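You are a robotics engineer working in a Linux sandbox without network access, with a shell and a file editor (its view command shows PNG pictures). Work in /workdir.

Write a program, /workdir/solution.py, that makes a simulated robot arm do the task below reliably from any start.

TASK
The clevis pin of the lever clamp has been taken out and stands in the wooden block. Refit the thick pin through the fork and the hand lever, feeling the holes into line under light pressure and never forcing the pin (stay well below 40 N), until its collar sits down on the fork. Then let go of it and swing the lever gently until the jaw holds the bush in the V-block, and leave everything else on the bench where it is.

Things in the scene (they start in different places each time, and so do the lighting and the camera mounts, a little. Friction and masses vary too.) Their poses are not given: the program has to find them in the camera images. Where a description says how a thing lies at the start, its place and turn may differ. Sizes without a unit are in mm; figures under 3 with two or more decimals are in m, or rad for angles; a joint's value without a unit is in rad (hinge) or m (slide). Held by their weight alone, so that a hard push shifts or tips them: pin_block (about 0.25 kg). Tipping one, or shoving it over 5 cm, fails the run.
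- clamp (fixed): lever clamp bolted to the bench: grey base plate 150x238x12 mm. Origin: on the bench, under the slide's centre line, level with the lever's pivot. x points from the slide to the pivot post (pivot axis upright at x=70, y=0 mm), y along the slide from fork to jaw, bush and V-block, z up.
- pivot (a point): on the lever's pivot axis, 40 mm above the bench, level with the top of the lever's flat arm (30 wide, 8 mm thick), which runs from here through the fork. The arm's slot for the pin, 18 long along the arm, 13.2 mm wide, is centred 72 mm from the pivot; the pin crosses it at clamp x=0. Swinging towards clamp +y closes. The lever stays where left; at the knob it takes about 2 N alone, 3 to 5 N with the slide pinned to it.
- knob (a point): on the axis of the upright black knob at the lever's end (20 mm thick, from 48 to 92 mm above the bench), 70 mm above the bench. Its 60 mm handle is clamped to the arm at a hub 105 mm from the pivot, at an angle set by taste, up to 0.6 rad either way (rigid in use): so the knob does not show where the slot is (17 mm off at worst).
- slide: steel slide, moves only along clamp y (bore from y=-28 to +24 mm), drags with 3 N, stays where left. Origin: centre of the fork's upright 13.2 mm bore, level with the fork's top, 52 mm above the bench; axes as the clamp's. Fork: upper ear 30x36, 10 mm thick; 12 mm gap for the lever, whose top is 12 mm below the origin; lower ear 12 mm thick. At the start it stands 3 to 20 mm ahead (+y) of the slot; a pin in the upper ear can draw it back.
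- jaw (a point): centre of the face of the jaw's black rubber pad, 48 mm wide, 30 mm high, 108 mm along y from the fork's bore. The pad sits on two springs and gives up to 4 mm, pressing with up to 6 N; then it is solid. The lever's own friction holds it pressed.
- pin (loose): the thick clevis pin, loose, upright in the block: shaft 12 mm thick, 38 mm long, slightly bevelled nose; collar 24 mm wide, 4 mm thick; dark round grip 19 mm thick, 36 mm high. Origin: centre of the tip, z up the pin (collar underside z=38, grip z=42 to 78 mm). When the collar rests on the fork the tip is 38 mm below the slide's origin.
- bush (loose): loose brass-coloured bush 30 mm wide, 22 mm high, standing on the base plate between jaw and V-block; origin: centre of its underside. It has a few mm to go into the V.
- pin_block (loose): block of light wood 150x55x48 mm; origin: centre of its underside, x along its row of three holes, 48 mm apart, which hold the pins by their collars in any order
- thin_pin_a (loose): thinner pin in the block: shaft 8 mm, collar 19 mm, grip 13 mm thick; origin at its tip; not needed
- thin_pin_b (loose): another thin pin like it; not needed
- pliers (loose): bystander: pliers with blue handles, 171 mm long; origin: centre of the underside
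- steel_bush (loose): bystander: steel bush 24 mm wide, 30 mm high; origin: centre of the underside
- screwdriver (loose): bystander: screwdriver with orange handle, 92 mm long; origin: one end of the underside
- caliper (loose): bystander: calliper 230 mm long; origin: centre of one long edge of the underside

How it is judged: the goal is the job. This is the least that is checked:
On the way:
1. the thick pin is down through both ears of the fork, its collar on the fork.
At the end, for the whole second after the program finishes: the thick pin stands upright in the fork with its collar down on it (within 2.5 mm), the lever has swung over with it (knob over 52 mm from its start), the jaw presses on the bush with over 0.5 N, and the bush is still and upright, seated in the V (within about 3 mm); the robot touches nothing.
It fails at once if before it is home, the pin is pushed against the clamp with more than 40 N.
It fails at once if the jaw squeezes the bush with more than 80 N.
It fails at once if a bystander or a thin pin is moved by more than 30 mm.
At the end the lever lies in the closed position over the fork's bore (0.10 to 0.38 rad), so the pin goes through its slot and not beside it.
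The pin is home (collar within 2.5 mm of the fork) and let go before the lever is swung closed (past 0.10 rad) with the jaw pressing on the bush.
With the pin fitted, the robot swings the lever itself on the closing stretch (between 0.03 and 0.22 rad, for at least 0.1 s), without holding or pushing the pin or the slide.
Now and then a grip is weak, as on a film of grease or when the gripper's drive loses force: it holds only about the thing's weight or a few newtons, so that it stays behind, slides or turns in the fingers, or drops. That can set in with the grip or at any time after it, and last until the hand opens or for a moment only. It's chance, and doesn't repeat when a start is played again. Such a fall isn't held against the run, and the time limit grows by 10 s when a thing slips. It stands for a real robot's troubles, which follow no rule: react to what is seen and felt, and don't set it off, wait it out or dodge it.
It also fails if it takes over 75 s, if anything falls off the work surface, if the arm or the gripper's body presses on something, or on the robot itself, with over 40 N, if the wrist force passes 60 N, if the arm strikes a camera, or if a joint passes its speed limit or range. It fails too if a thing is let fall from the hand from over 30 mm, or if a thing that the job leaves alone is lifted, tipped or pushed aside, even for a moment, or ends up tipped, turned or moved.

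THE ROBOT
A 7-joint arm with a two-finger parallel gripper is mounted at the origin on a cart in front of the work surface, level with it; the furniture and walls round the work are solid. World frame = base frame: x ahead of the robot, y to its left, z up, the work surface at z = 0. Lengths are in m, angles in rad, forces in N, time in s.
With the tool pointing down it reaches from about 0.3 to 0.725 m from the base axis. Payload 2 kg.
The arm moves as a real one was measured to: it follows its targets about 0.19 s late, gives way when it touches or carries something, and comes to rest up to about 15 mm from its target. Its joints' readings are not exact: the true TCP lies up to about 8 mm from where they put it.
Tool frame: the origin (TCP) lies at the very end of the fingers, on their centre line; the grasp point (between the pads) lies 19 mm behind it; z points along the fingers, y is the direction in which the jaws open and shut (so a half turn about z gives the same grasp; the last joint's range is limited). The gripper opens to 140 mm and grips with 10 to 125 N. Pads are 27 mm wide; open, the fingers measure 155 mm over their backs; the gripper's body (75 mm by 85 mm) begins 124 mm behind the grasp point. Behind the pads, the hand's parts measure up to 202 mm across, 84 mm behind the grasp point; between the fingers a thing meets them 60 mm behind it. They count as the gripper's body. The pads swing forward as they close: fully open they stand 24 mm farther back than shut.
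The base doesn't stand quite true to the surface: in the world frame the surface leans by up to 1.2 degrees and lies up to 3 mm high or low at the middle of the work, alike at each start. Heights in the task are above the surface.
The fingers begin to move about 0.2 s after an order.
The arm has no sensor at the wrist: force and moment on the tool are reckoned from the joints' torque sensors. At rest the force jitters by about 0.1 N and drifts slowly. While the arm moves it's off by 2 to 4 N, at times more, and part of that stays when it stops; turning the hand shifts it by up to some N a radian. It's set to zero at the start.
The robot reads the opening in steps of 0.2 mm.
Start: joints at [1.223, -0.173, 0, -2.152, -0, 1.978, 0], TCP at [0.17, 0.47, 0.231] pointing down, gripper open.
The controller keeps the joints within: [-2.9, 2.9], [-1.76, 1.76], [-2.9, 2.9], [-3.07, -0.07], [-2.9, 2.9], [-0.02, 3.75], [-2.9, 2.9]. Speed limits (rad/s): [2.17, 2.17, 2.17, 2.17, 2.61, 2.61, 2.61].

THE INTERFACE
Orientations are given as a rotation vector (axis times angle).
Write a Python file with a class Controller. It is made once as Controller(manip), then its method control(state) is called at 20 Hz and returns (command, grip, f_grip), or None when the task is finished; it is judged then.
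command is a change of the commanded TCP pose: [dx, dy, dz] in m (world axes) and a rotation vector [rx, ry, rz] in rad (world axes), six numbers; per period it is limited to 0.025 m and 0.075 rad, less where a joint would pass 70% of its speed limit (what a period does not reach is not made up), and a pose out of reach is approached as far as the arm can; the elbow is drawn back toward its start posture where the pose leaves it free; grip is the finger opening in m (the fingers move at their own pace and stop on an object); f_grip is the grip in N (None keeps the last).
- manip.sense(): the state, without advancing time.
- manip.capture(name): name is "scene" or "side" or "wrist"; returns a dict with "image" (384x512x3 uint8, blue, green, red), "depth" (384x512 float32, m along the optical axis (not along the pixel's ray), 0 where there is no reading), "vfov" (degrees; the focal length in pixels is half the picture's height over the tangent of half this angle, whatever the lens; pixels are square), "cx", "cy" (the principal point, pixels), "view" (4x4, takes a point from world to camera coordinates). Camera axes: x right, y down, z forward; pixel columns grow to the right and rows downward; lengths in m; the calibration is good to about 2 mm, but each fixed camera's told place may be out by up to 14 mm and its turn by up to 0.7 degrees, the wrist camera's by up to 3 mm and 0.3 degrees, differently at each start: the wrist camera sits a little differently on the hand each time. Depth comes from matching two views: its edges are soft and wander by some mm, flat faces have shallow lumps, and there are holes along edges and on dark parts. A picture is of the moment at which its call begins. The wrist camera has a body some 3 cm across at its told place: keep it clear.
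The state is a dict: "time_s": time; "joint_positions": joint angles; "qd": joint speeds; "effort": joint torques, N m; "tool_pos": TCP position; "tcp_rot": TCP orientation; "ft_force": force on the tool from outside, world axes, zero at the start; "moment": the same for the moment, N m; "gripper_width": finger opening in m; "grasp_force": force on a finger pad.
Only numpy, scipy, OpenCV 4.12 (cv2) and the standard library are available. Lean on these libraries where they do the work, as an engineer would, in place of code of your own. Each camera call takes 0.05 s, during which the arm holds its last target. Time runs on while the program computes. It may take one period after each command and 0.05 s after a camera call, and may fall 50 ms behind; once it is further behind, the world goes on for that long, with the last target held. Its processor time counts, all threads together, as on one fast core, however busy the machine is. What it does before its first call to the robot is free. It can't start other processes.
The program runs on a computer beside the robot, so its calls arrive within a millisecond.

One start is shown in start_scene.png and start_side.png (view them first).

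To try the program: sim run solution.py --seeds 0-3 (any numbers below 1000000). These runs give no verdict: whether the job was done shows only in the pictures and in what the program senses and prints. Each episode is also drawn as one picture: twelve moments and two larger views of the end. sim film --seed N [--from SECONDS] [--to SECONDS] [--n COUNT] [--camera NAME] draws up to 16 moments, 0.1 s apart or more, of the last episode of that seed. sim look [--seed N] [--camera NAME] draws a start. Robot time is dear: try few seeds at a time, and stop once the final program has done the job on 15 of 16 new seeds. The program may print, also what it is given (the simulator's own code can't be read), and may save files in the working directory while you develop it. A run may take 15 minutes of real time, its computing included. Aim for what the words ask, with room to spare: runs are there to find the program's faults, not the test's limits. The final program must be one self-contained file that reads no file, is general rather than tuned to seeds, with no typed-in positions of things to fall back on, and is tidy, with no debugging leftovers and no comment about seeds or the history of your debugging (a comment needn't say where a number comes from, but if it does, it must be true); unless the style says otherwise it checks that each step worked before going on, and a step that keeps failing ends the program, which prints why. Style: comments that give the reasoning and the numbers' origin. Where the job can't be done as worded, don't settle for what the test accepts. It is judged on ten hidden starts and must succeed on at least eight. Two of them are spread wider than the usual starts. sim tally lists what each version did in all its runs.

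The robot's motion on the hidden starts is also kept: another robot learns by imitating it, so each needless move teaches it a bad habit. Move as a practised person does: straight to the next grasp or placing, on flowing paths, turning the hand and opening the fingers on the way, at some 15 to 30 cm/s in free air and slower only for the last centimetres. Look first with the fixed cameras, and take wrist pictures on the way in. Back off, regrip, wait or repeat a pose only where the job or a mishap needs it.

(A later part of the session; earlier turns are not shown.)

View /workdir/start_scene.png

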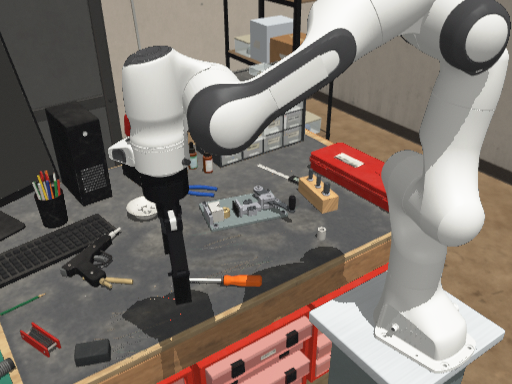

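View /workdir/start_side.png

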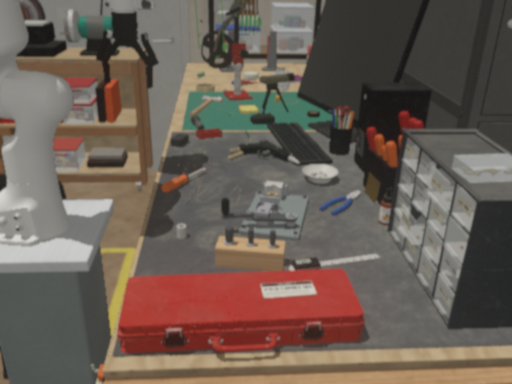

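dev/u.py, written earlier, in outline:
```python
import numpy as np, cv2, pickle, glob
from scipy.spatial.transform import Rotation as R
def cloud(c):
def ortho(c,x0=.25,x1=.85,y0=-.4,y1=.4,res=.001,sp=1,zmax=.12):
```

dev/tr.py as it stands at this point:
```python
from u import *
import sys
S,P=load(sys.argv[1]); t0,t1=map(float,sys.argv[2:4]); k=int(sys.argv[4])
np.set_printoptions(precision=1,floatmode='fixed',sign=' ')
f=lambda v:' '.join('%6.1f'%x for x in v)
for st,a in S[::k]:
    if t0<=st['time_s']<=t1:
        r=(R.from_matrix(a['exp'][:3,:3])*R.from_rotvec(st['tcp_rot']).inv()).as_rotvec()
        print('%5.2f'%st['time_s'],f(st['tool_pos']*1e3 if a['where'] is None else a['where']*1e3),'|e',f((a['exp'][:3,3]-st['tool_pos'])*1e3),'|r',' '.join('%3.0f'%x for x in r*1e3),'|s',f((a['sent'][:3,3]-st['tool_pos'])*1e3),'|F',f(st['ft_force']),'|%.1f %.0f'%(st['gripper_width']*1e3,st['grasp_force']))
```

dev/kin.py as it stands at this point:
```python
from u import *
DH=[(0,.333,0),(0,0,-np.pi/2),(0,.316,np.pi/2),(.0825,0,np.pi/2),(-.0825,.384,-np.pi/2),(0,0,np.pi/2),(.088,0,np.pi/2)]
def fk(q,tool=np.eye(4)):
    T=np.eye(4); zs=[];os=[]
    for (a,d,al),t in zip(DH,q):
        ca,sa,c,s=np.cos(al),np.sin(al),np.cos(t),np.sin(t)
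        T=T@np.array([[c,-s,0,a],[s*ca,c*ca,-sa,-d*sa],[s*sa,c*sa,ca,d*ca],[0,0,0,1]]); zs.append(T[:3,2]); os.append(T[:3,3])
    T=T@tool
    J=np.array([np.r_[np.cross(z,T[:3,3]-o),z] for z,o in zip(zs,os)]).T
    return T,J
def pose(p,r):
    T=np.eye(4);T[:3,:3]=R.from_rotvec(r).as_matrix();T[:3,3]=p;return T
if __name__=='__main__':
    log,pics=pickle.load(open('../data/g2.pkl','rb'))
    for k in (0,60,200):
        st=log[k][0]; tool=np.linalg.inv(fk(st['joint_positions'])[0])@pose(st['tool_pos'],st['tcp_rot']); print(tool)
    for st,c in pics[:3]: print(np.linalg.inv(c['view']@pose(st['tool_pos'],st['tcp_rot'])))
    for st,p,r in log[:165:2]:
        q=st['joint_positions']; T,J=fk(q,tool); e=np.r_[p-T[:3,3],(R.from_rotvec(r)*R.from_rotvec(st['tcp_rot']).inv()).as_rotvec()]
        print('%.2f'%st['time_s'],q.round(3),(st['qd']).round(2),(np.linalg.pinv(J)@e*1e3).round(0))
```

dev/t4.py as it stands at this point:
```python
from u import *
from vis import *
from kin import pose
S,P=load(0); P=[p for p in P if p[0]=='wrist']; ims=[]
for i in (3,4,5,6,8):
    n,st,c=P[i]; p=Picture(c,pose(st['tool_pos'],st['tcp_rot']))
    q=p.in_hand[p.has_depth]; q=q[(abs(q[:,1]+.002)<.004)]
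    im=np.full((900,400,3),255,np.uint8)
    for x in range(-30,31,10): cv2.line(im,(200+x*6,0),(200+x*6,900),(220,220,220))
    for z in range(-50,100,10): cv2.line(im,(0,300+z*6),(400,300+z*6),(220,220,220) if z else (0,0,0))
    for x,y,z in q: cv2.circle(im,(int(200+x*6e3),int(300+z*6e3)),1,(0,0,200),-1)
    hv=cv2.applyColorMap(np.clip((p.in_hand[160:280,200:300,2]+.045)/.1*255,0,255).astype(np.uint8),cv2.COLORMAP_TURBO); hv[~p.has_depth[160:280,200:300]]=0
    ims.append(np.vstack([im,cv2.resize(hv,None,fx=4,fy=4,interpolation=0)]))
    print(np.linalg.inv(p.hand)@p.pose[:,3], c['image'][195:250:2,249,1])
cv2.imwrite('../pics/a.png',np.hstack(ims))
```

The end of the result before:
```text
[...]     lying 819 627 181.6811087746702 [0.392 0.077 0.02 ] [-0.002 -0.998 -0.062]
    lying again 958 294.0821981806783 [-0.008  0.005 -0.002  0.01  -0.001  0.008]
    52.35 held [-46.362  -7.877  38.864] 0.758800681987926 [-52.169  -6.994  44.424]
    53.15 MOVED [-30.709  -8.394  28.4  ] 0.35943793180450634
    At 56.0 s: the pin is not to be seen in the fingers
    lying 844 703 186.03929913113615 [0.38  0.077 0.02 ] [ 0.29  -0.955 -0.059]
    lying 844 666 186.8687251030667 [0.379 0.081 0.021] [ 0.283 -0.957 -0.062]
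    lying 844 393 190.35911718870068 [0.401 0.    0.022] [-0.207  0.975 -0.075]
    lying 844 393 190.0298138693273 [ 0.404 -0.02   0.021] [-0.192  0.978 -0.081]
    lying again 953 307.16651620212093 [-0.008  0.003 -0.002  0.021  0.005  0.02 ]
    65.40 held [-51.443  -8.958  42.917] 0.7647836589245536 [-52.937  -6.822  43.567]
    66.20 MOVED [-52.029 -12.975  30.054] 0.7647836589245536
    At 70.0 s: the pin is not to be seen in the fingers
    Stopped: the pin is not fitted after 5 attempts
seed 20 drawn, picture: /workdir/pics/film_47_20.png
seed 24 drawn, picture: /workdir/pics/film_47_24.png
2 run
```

```bash
cd /workdir/dev; python - <<'E'
from u import *
S,P=load('7dd3'); print(' '.join('%.2f:%.1f/%.0f'%(s['time_s'],s['gripper_width']*1e3,s['grasp_force']) for s,a in S[::2] if 4.8<s['time_s']<14))
P=[p for p in P[2:] if p[1]['time_s']<3 or 14<p[1]['time_s']<17 or p[1]['time_s']>28.3]
ims=[]
for p in P[:1]+P[1:5]+P[-1:]:
    im=cv2.resize(p[2]['image'][100:300,150:390],None,fx=2.2,fy=2.2,interpolation=cv2.INTER_CUBIC); cv2.putText(im,'%.2f'%p[1]['time_s'],(5,20),0,.7,(0,255,255),2); ims.append(im)
cv2.imwrite('../pics/b.png',np.vstack([np.hstack(ims[:3]),np.hstack(ims[3:6])]))
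S,P=load('fd29'); ims=[]
for p in P[6:]:
    im=cv2.resize(p[2]['image'][60:330,106:406],None,fx=1,fy=1); cv2.putText(im,'%.2f w%.1f'%(p[1]['time_s'],p[1]['gripper_width']*1e3),(5,20),0,.6,(0,255,255),2); ims.append(im)
while len(ims)%6: ims.append(ims[0]*0)
cv2.imwrite('../pics/a.png',np.vstack([np.hstack(ims[i:i+6]) for i in range(0,len(ims),6)]))
E
python tr.py 7dd3 14 28 4
```

View /workdir/pics/b.png

View /workdir/pics/a.png

```text
4.85:44.9/0 4.95:22.6/0 5.10:15.9/59 5.20:15.9/59 5.30:18.7/4 5.40:18.7/2 5.50:18.7/2 5.60:18.7/2 5.75:18.7/3 5.85:18.7/3 5.95:21.5/0 6.05:21.5/0 6.20:21.5/0 6.30:21.5/0 6.40:21.5/0 6.50:1.1/0 6.65:0.0/0 6.75:0.0/0 6.85:22.3/0 6.95:44.3/0 7.10:44.9/0 7.20:44.9/0 7.30:44.9/0 7.40:44.9/0 7.50:44.9/0 7.60:44.9/0 7.70:44.9/0 7.85:44.9/0 7.95:44.9/0 8.05:44.9/0 8.15:44.9/0 8.25:44.9/0 8.35:44.9/0 8.45:44.9/0 8.55:22.6/0 8.70:15.9/59 8.80:15.9/59 8.90:17.9/16 9.00:18.1/15 9.10:18.1/15 9.20:18.1/15 9.35:18.1/15 9.45:18.1/15 9.55:18.1/15 9.65:18.1/15 9.75:18.1/15 9.90:18.1/15 10.00:18.1/15 10.10:18.1/15 10.20:18.1/15 10.30:18.1/15 10.40:18.1/15 10.55:18.1/15 10.65:18.1/15 10.75:18.1/15 10.85:18.1/15 10.95:18.1/15 11.05:18.1/15 11.20:18.1/16 11.30:18.1/16 11.40:18.1/17 11.50:18.1/17 11.60:18.1/17 11.70:18.1/17 11.85:18.1/15 11.95:18.1/15 12.05:18.3/15 12.15:18.3/15 12.25:18.3/15 12.35:18.3/15 12.45:28.1/0 12.65:44.9/0 12.75:44.9/0 12.85:44.9/0 12.95:44.9/0 13.05:44.9/0 13.15:35.1/0 13.25:15.9/59 13.40:15.9/59 13.50:15.9/59 13.60:15.9/59 13.75:15.9/59 13.85:15.9/59 13.95:15.9/59
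14.05 -113.4 -133.9   41.4 |e   -0.0   -0.7   -2.3 |r  17   5  -3 |s    8.4   21.0   11.4 |F    1.4    0.5   -1.8 |15.9 59
14.25 -105.2 -121.4   53.4 |e    2.9    0.9    0.1 |r  19  -1  -5 |s   40.2   48.4    2.7 |F    1.4    1.2   -1.5 |15.9 59
14.45  -74.5  -90.4   53.8 |e    0.1    2.4   -0.5 |r  23   4  -2 |s   35.0   60.3   -0.8 |F    1.1    0.6   -3.5 |15.9 59
14.65  -38.4  -45.0   52.0 |e   -0.1   -1.0   -0.3 |r  19   5  -2 |s   27.2   34.2    2.8 |F    0.5    0.2   -3.1 |15.9 59
14.90   -9.4   -6.7   49.4 |e    0.4    0.8    0.5 |r  15   5  -3 |s   12.9    7.7   -4.1 |F    1.4    2.6   -4.0 |15.9 59
15.10   -3.6    1.8   44.4 |e    1.8    0.5   -0.4 |r  17   0  -2 |s    8.2   -3.9  -17.0 |F    3.6    1.0   -3.5 |15.9 59
15.35    0.3   -0.3   27.4 |e    0.4   -0.3   -1.0 |r  17   3  -5 |s    3.8   -2.1  -10.8 |F    2.3    0.8   -1.9 |15.9 59
15.60   -0.1    0.1   14.4 |e    0.1    0.0   -1.9 |r  16   4  -2 |s    5.2   -3.0   -7.7 |F    0.7   -0.4   -1.9 |15.9 59
15.80   -0.5    1.0    8.2 |e    0.6   -0.8   -0.1 |r  15   3  -3 |s    6.4   -4.0   -3.5 |F    0.4    0.7   -3.5 |15.9 59
16.05    0.3    0.0    3.3 |e   -0.3   -0.0    0.1 |r  16   4  -2 |s    4.1   -2.8   -4.9 |F    0.9    1.7   -5.1 |15.9 59
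16.25   -0.2    0.6    0.3 |e    0.3   -0.5   -1.3 |r  16   5  -2 |s    5.8   -3.6   -6.0 |F    0.1    1.9   -1.8 |15.9 59
16.45    0.8    0.2   -0.7 |e   -0.6   -0.3   -3.5 |r  17   7  -2 |s    3.5   -3.1   -7.4 |F   -0.1    2.3    2.6 |15.9 60
16.65    0.8    0.2   -0.7 |e   -0.6   -0.4   -4.3 |r  18   7  -2 |s    5.4   -2.4   -7.8 |F   -0.3    2.7    3.4 |15.9 60
16.85    0.8    0.2   -0.7 |e    0.1    0.1   -4.5 |r  18   7  -2 |s    3.1   -0.5   -7.1 |F   -0.7    2.5    4.4 |15.9 60
17.05    0.7    0.3   -0.8 |e   -0.7    0.7   -4.1 |r  19   7  -2 |s   -2.0   -0.7   -4.5 |F   -0.3    2.0    5.0 |15.9 60
17.30    0.7    0.1   -0.7 |e   -2.1   -0.6   -3.0 |r  20   7  -2 |s   -3.3   -4.8   -2.4 |F   -0.3    2.9    3.9 |15.9 60
17.50    0.3   -2.7   -0.7 |e   -1.2    0.7   -2.2 |r  20   7   3 |s    1.5    2.3   -2.7 |F   -0.2    3.0    2.5 |15.9 60
17.70    0.4   -2.9   -0.6 |e    0.7    1.3   -2.2 |r  21   7   3 |s    5.2    6.2   -5.3 |F    0.4    0.9   -0.3 |15.9 59
17.95    1.6   -0.5   -0.7 |e   -0.2    1.7   -4.1 |r  21   8  -1 |s   -3.7    6.1   -9.0 |F   -0.2   -0.7    1.1 |15.9 60
18.15    1.6    0.6   -0.8 |e   -2.5    1.3   -5.6 |r  22   8  -4 |s   -8.8    1.5   -9.4 |F   -0.1   -0.0    4.0 |15.9 60
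18.35    1.3    0.4   -0.9 |e   -3.6   -0.8   -6.1 |r  18  10   2 |s   -5.6   -4.7  -10.9 |F    1.5    1.6    3.9 |15.9 60
18.60    0.9   -1.7   -0.8 |e   -0.8   -1.3   -5.7 |r  18  11   1 |s    0.7    0.1   -8.6 |F    0.3    1.6    3.6 |15.9 60
18.80    1.6   -2.3   -0.7 |e    1.2    0.7   -5.1 |r  19   9   2 |s    0.8    7.4   -8.4 |F   -0.6   -0.1    2.9 |15.9 60
19.00    3.0    0.2   -0.7 |e   -0.4    1.6   -4.9 |r  19   9  -2 |s  -11.1    5.6   -6.9 |F   -0.1   -0.6    2.0 |15.9 60
19.25    2.2    2.9   -0.9 |e   -4.1   -1.0   -4.8 |r  19   8  -2 |s  -15.8   -6.2   -5.6 |F    2.6    2.3    2.9 |15.9 60
19.45   -4.0   -0.1   -0.8 |e    0.1   -0.7   -4.8 |r  18   5   2 |s    5.0   -2.7   -7.9 |F    0.2    3.3    3.1 |15.9 60
19.65   -3.5   -2.4   -0.7 |e    2.8   -1.0   -4.6 |r  18   5   1 |s    9.3    0.8   -7.6 |F   -0.5    1.9    3.0 |15.9 60
19.90    4.0   -3.5   -0.7 |e   -0.3    2.8   -4.6 |r  17   9   1 |s   -9.1   12.7   -6.4 |F    1.4   -0.5    6.3 |15.9 60
20.10    5.7    3.4   -0.8 |e   -2.8   -0.1   -3.6 |r  17   9  -2 |s  -20.6   -0.8   -2.7 |F    0.7    0.4    0.6 |15.9 60
20.30   -1.3    5.4   -2.3 |e   -0.9   -1.6   -2.0 |r  18   3  -1 |s  -12.7   -8.5   -1.6 |F    4.3    2.2   -2.4 |15.9 59
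20.55   -1.0    4.0   -3.8 |e   -1.8   -6.6   -2.9 |r  12   9  -1 |s   -0.0  -21.8   -8.9 |F    5.1    6.5   -1.9 |15.9 59
20.75    0.6   -1.6   -4.3 |e    0.8   -3.4   -5.3 |r  13  10   1 |s    3.0   -5.7  -11.1 |F    2.6    3.5    3.4 |15.9 60
21.00    1.4    0.2  -12.3 |e    2.4   -2.7    1.8 |r  14  -3   1 |s   -1.6  -23.1    8.3 |F   -0.4    3.3   -1.8 |15.9 59
21.20   -0.1   -5.4  -12.2 |e    2.7   -2.9    2.7 |r  15  -5  -2 |s   -2.8  -23.2   10.6 |F    3.3    7.0   -3.1 |15.9 59
21.45    0.1  -11.0  -10.4 |e    0.8   -4.5    2.2 |r  12  -1  -1 |s   -4.7  -26.7    8.6 |F    3.1    7.2   -3.5 |15.9 59
21.65    0.1  -11.3  -10.3 |e    0.5   -5.8    2.5 |r  12  -1  -1 |s   -3.8  -28.2    8.3 |F    2.4    8.8   -3.3 |15.9 59
21.85    0.1  -11.3  -10.3 |e    0.6   -5.2    2.4 |r  12  -1  -1 |s   -3.3  -30.2    8.0 |F    2.6    9.1   -3.5 |15.9 59
22.10    0.0  -11.4  -10.3 |e    0.7   -4.7    2.3 |r  12  -1  -1 |s   -2.5  -31.7    7.7 |F    2.7    9.4   -3.6 |15.9 59
22.35   -0.0  -11.6  -10.3 |e    0.6   -4.5    1.4 |r  12  -1  -1 |s    0.9  -31.8   -2.0 |F    3.1    9.4   -4.0 |15.9 59
22.55    0.2  -11.6  -11.6 |e    0.5   -4.6   -1.0 |r  12   1  -1 |s    2.4  -31.9   -6.2 |F    1.9    8.6   -1.8 |15.9 59
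22.75    0.4  -11.6  -12.9 |e    0.4   -4.6   -3.1 |r  12   3  -1 |s    3.3  -32.1   -9.5 |F    0.4    8.4    1.6 |15.9 60
23.00    0.5  -11.6  -13.0 |e    0.4   -5.0   -5.2 |r  12   4  -1 |s    2.1  -27.2  -11.4 |F    0.2    8.8    3.6 |15.9 60
23.20    0.5  -11.6  -13.0 |e   -0.3   -1.8   -5.6 |r  12   4   2 |s    1.7  -24.7  -10.5 |F    0.1    7.8    5.0 |15.9 60
23.40    0.6  -11.6  -13.0 |e   -0.3   -1.7   -5.0 |r  14   4   1 |s    2.8  -28.6   -9.1 |F   -0.1    8.0    4.4 |15.9 60
23.65    0.6  -11.6  -13.0 |e    0.2   -4.5   -4.1 |r  14   4   1 |s    4.6  -35.2   -7.3 |F    0.2    8.1    4.5 |15.9 60
23.85    0.4  -12.4  -13.0 |e    0.6   -6.0   -3.3 |r  14   4   2 |s    5.6  -36.8   -5.9 |F    0.5    8.9    3.4 |15.9 60
24.05    0.3  -14.0  -13.0 |e    0.8   -6.2   -2.8 |r  14   5   1 |s    7.0  -37.2   -7.1 |F    1.5   10.2    0.2 |15.9 60
24.30    0.3  -15.0  -13.1 |e    1.1   -7.7   -3.8 |r  14   5   1 |s    8.9  -41.0  -10.1 |F    1.2   12.0    1.8 |15.9 60
24.50    0.5  -15.2  -13.3 |e    1.3   -9.6   -4.7 |r  14   5  -0 |s    8.8  -42.0  -10.7 |F    0.1   13.2    3.7 |15.9 60
24.70    0.5  -15.2  -13.3 |e    1.4  -10.3   -5.1 |r  14   5  -0 |s    8.7  -41.4  -10.0 |F    0.2   13.4    3.6 |15.9 60
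24.95    0.5  -15.3  -13.3 |e    1.4  -10.1   -4.9 |r  14   5  -0 |s    8.9  -41.3   -9.7 |F    0.2   13.3    3.6 |15.9 60
25.15    0.5  -15.3  -13.3 |e    1.3  -10.0   -4.7 |r  14   5  -0 |s    9.1  -41.3   -9.6 |F   -0.0   13.5    3.5 |15.9 60
25.35    0.5  -15.3  -13.3 |e    1.3  -10.0   -4.5 |r  14   5  -0 |s    9.1  -41.4   -9.3 |F   -0.1   13.6    3.6 |15.9 60
25.60    0.6  -15.3  -13.3 |e    1.3  -10.0   -4.3 |r  14   5  -0 |s    9.2  -41.4   -8.8 |F   -0.4   13.7    3.6 |15.9 60
25.80    0.6  -15.3  -13.3 |e    1.2  -10.0   -4.1 |r  14   5  -0 |s    9.1  -41.4   -8.6 |F   -0.5   13.6    3.6 |15.9 60
26.00    0.6  -15.3  -13.3 |e    1.4  -10.8   -3.9 |r  14   5  -0 |s    7.7  -38.1   -8.0 |F   -0.6   13.5    3.4 |15.9 60
26.20    0.7  -15.0  -13.3 |e    0.7   -7.7   -3.7 |r  14   5  -1 |s    4.1  -26.6   -8.2 |F    0.2   11.4    2.9 |15.9 60
26.40    0.8  -14.5  -13.3 |e   -0.5   -1.9   -3.6 |r  22   5   2 |s    1.5  -13.4   -8.8 |F    1.0    6.9    0.9 |15.9 60
26.65    0.8  -14.0  -13.4 |e   -1.5    2.7   -4.4 |r  26   5   1 |s   -0.5   -6.2  -10.4 |F    1.3    4.0    3.0 |15.9 60
26.85    1.0  -13.7  -13.5 |e   -2.0    4.6   -4.7 |r  26   6   1 |s   -2.1   -2.2   -9.6 |F    1.5    2.2    4.4 |15.9 60
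27.05    0.5  -13.0  -15.4 |e   -1.5    5.0   -2.4 |r  26   6  -0 |s   -1.5   -1.5   -5.0 |F    3.6    0.9   -1.7 |15.9 59
27.30    0.8  -12.2  -18.1 |e   -1.5    3.8   -1.2 |r  26   6  -2 |s    1.4   -8.2   -8.4 |F    3.4    0.7   -1.5 |15.9 59
27.55    0.9  -12.6  -21.7 |e   -0.3   -0.0   -2.0 |r  25   5  -1 |s    2.2  -11.2  -10.5 |F    3.7    5.5   -1.8 |15.9 59
27.75    1.1  -12.5  -28.8 |e   -0.1   -0.8    0.7 |r  25   2  -1 |s    0.7  -10.9   -5.7 |F    1.6    6.0   -1.1 |15.9 59
28.00    1.1  -12.4  -32.2 |e   -0.0   -0.5   -1.3 |r  24   4   0 |s    1.6  -10.3   -9.5 |F    2.1    4.9    0.5 |15.9 59
```

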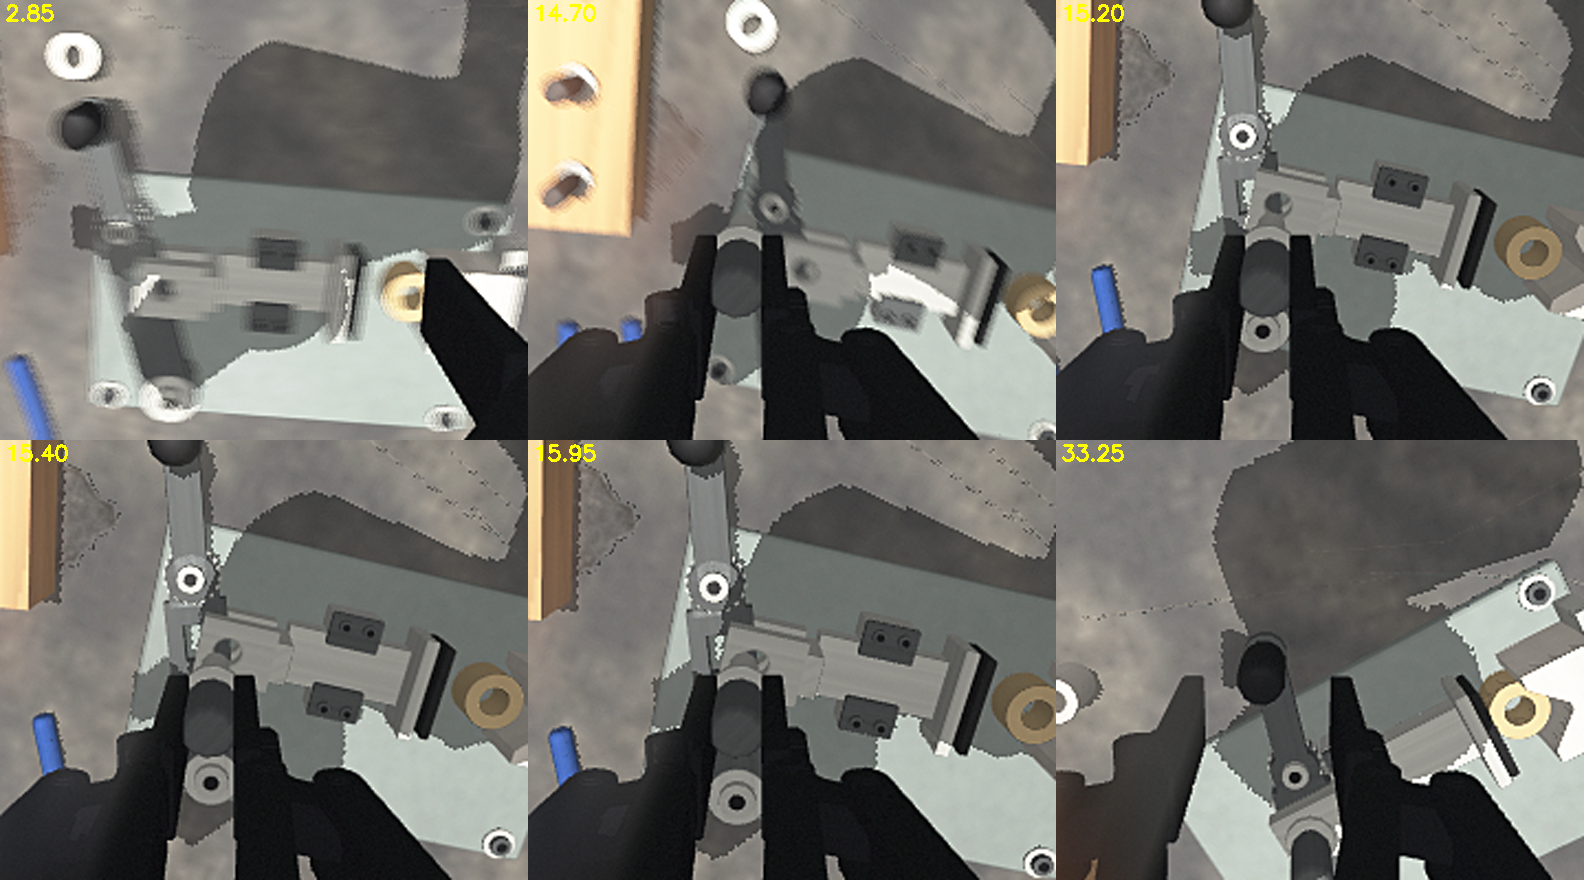

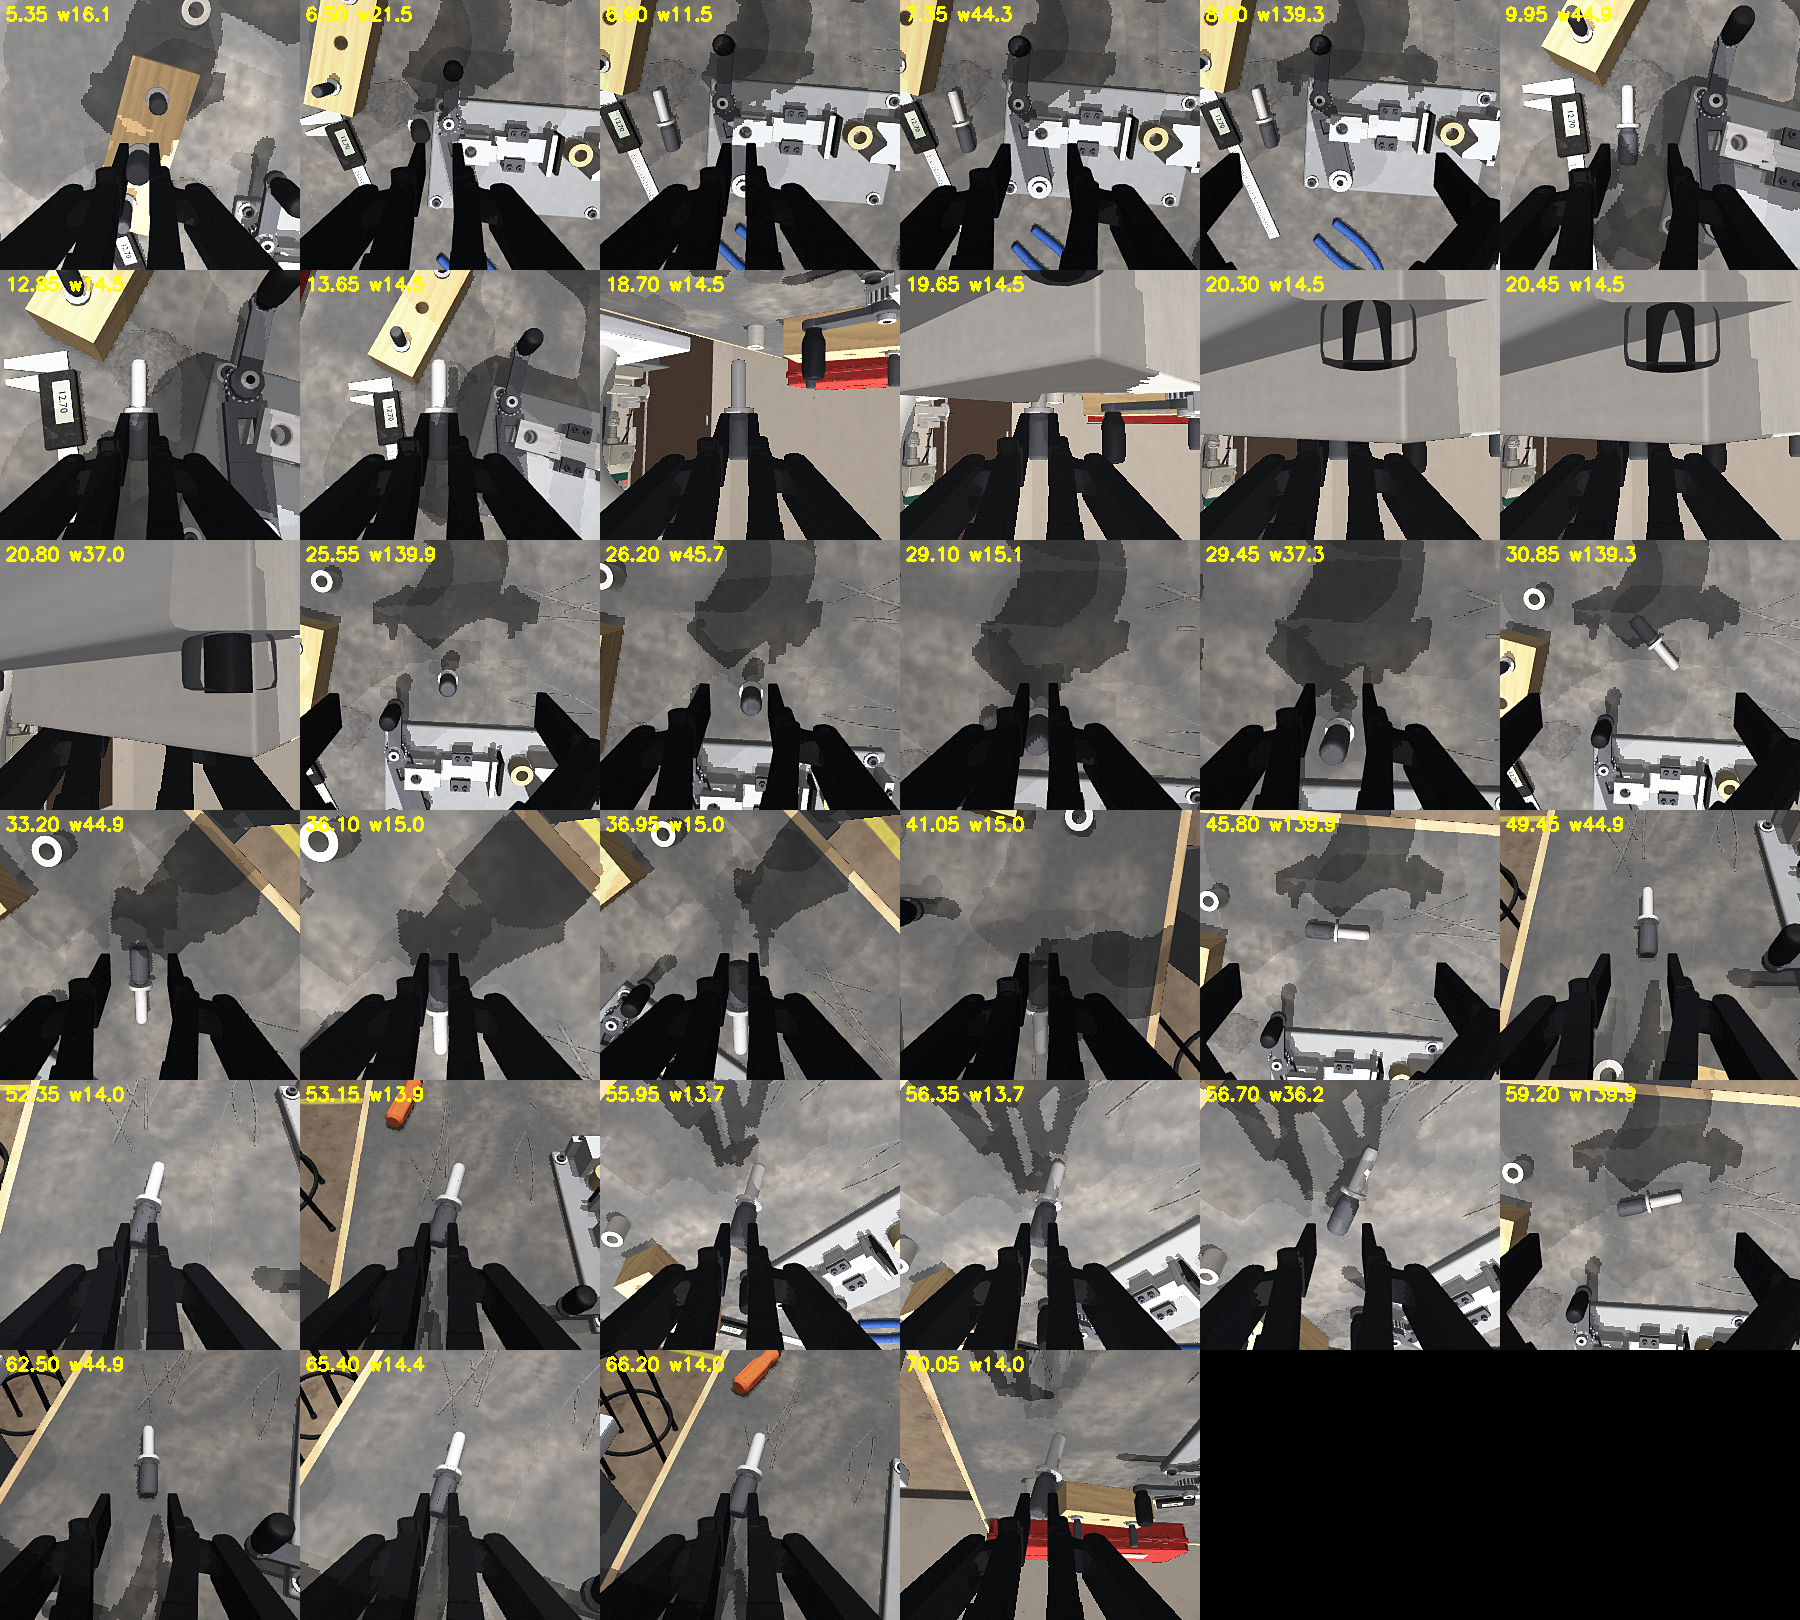

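```bash
cd /workdir/dev; python - <<'E'
from u import *
import sys; sys.path.insert(0,'..')
from kin import pose
np.set_printoptions(precision=3)
S,P=load('fd29')
for n,st,c in P[12:18]:
    T=np.linalg.inv(c['view']); print(st['time_s'],T[:3,3],(np.linalg.inv(pose(st['tool_pos'],st['tcp_rot']))@T)[:3,3], st['tool_pos'])
for s,a in S[::8]:
    if 13<s['time_s']<30: print('%.1f'%s['time_s'],s['joint_positions'].round(2),'e',((a['exp'][:3,3]-s['tool_pos'])*1e3).round(),(a['bias']*1e3).round(),'F',s['ft_force'].round(),'qd %.2f'%abs(s['qd']).max())
E
```

```text
12.85 [ 0.619 -0.081  0.25 ] [-0.083 -0.007 -0.223] [ 0.606 -0.096  0.013]
13.65 [ 0.616 -0.081  0.367] [-0.083 -0.007 -0.223] [ 0.607 -0.095  0.129]
18.7 [0.625 0.2   0.128] [-0.083 -0.007 -0.223] [0.464 0.025 0.144]
19.65 [0.626 0.203 0.063] [-0.083 -0.007 -0.223] [0.465 0.027 0.072]
20.3 [0.625 0.202 0.056] [-0.083 -0.007 -0.223] [0.464 0.026 0.064]
20.45 [0.625 0.202 0.055] [-0.083 -0.007 -0.223] [0.464 0.026 0.064]
13.1 [-0.03  0.84 -0.06 -1.24 -0.11  1.68 -0.3 ] e [ 2. -5.  1.] [  8. -18.   4. -13.  52.  27.] F [1. 2. 2.] qd 0.00
13.4 [-0.03  0.77 -0.06 -1.21 -0.11  1.59 -0.31] e [-1. -5.  2.] [  6. -18.   7. -13.  52.  26.] F [-0.  1. -2.] qd 0.49
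13.9 [-0.03  0.72 -0.07 -1.09 -0.11  1.42 -0.34] e [ 3. -4.  7.] [  5. -18.   8. -13.  53.  25.] F [-1.  1.  0.] qd 0.20
14.3 [-0.03  0.72 -0.07 -1.07 -0.11  1.4  -0.34] e [ 2. -5.  2.] [  6. -18.   7. -13.  53.  25.] F [ 1.  3. -2.] qd 0.01
14.7 [-0.03  0.72 -0.07 -1.07 -0.11  1.4  -0.34] e [ 1. -5.  2.] [  6. -18.   7. -13.  53.  24.] F [ 0.  4. -1.] qd 0.17
15.1 [ 0.01  0.57 -0.08 -1.3  -0.15  1.54 -0.23] e [ 6. -7. -3.] [  6. -18.   7. -12.  55.  21.] F [2. 2. 1.] qd 0.69
15.5 [ 0.12  0.44 -0.11 -1.54 -0.25  1.69  0.14] e [ 5. -5.  3.] [  8. -17.   7.  -8.  57.  17.] F [ 1.  2. -2.] qd 1.00
15.9 [ 0.23  0.37 -0.12 -1.68 -0.38  1.73  0.55] e [ 6. -4.  2.] [  9. -17.   6.  -2.  58.  14.] F [ 0.  2. -2.] qd 1.03
16.3 [ 0.34  0.36 -0.14 -1.73 -0.49  1.71  0.94] e [ 1. -5.  3.] [  8. -17.   7.   6.  59.   9.] F [ 2.  2. -4.] qd 0.99
16.7 [ 0.45  0.42 -0.17 -1.71 -0.54  1.61  1.3 ] e [ 3. -4.  3.] [  8. -17.   7.  14.  58.   5.] F [ 1.  0. -3.] qd 0.84
17.1 [ 0.54  0.54 -0.2  -1.6  -0.55  1.46  1.61] e [ 1. -5.  3.] [  8. -17.   8.  22.  56.   2.] F [ 4.  1. -4.] qd 0.72
17.5 [ 0.6   0.69 -0.25 -1.45 -0.52  1.31  1.89] e [ 1. -4.  2.] [  6. -17.   9.  32.  51.   0.] F [ 3.  1. -2.] qd 0.65
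17.9 [ 0.64  0.85 -0.3  -1.26 -0.46  1.14  2.14] e [ 0. -4.  2.] [  5. -17.   9.  40.  45.   1.] F [ 3. -2. -3.] qd 0.61
18.3 [ 0.64  1.02 -0.36 -1.04 -0.38  0.97  2.37] e [ 0. -5.  2.] [  4. -18.   9.  47.  37.   4.] F [ 5.  0. -3.] qd 0.48
18.7 [ 0.63  1.1  -0.37 -0.97 -0.34  0.92  2.49] e [ 4. -2. -1.] [  5. -17.   8.  53.  28.   5.] F [ 4. -2. -0.] qd 0.26
19.1 [ 0.61  1.18 -0.35 -0.95 -0.3   0.99  2.56] e [ 2. -4. -0.] [  8. -17.   7.  57.  17.   7.] F [ 4. -1. -0.] qd 0.12
19.6 [ 0.61  1.19 -0.34 -0.96 -0.3   1.01  2.58] e [ 2. -4.  1.] [  7. -18.   5.  59.  10.   7.] F [ 2. -0. -1.] qd 0.03
20.0 [ 0.6   1.19 -0.33 -0.96 -0.3   1.02  2.59] e [ 2. -5.  1.] [  7. -18.   4.  59.   4.   9.] F [ 3. -1. -1.] qd 0.03
20.4 [ 0.6   1.2  -0.32 -0.96 -0.3   1.02  2.59] e [0. 0. 0.] [  8. -18.   3.  59.  -1.  10.] F [ 3. -2.  2.] qd 0.01
20.9 [ 0.6   1.22 -0.31 -0.94 -0.3   1.01  2.6 ] e [ 4. -4.  3.] [  9. -18.   4.  59.  -3.  10.] F [ 3. -3. -1.] qd 0.01
21.4 [ 0.58  1.34 -0.38 -0.68 -0.25  0.88  2.55] e [13. 23.  4.] [ 11. -13.   7.  59.   3.  12.] F [ 3. -2. -3.] qd 0.56
21.8 [ 0.63  1.24 -0.41 -0.76 -0.3   0.85  2.5 ] e [17. 23. 16.] [15. -8. 10. 57.  5. 19.] F [ 2. -2. -4.] qd 0.51
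22.1 [ 0.67  1.08 -0.39 -0.95 -0.33  0.93  2.48] e [15. 20. 10.] [16. -3. 11. 55. 11. 22.] F [ 4.  2. -1.] qd 0.81
22.6 [ 0.73  0.81 -0.32 -1.34 -0.43  1.17  2.35] e [15. 16.  7.] [17.  2. 11. 51. 20. 26.] F [ 2.  1. -1.] qd 0.90
22.9 [ 0.75  0.56 -0.25 -1.67 -0.52  1.4   2.18] e [12. 13. 10.] [16.  6. 10. 47. 27. 26.] F [ 4.  2. -1.] qd 0.75
23.4 [ 0.75  0.32 -0.22 -1.94 -0.58  1.61  1.98] e [12. 10. 10.] [15.  8. 11. 41. 35. 26.] F [ 2.  2. -1.] qd 0.62
23.8 [ 0.7   0.1  -0.21 -2.16 -0.61  1.8   1.72] e [12. 10. 11.] [15.  8. 11. 33. 41. 29.] F [ 3.  3. -2.] qd 0.71
24.1 [ 0.63 -0.1  -0.21 -2.34 -0.59  1.99  1.4 ] e [14.  9. 11.] [14.  9. 11. 24. 44. 33.] F [ 0.  3. -2.] qd 0.94
24.6 [ 0.57 -0.23 -0.27 -2.44 -0.5   2.13  0.99] e [15.  9. 12.] [14.  9. 11. 16. 44. 37.] F [ 4.  3. -2.] qd 1.11
24.9 [ 0.54 -0.29 -0.37 -2.47 -0.33  2.19  0.52] e [14.  7. 11.] [14.  8. 11.  8. 42. 42.] F [1. 1. 0.] qd 1.22
25.4 [ 0.51 -0.28 -0.42 -2.45 -0.18  2.19  0.16] e [14.  8. 13.] [14.  8. 12.  3. 38. 46.] F [ 1.  1. -0.] qd 0.40
25.8 [ 0.46 -0.27 -0.39 -2.44 -0.15  2.18  0.12] e [14.  9. 11.] [14.  8. 12.  1. 36. 48.] F [-0.  1.  3.] qd 0.10
26.2 [ 0.42 -0.17 -0.36 -2.51 -0.11  2.35  0.08] e [13.  8. 12.] [14.  8. 12.  0. 33. 50.] F [-1.  2.  0.] qd 0.28
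26.6 [ 0.38 -0.07 -0.32 -2.53 -0.06  2.47  0.05] e [10.  7. 10.] [14.  9. 12. -1. 32. 51.] F [ 1.  1. -2.] qd 0.28
27.1 [ 0.34 -0.04 -0.28 -2.54 -0.05  2.5   0.04] e [12.  8. 10.] [13.  9. 12. -0. 30. 52.] F [ 1.  2. -1.] qd 0.10
27.4 [ 0.3  -0.04 -0.25 -2.54 -0.05  2.5   0.03] e [14.  9. 11.] [14.  9. 12.  1. 25. 54.] F [-0.  2. -1.] qd 0.08
27.9 [ 0.27 -0.04 -0.22 -2.55 -0.04  2.5   0.03] e [15.  9. 12.] [14.  9. 11.  2. 21. 56.] F [-0.  2.  0.] qd 0.07
28.2 [ 0.24 -0.04 -0.19 -2.55 -0.04  2.5   0.03] e [15.  9. 12.] [14.  9. 11.  2. 18. 57.] F [-1.  2.  0.] qd 0.06
28.6 [ 0.22 -0.04 -0.17 -2.55 -0.04  2.51  0.03] e [15.  9. 12.] [14.  9. 11.  2. 17. 58.] F [-1.  3. -0.] qd 0.05
29.1 [ 0.2  -0.04 -0.15 -2.55 -0.04  2.51  0.02] e [15.  9. 12.] [14.  9. 11.  2. 16. 58.] F [0. 4. 0.] qd 0.05
29.6 [ 0.17 -0.06 -0.13 -2.61 -0.04  2.56  0.02] e [17.  8. 11.] [13. 10. 11.  1. 19. 57.] F [-0.  2. -2.] qd 0.05
29.9 [ 0.14 -0.17 -0.12 -2.63 -0.05  2.48  0.02] e [10.  7. 11.] [13.  9. 12. -2. 22. 56.] F [-0.  2.  1.] qd 0.39
```

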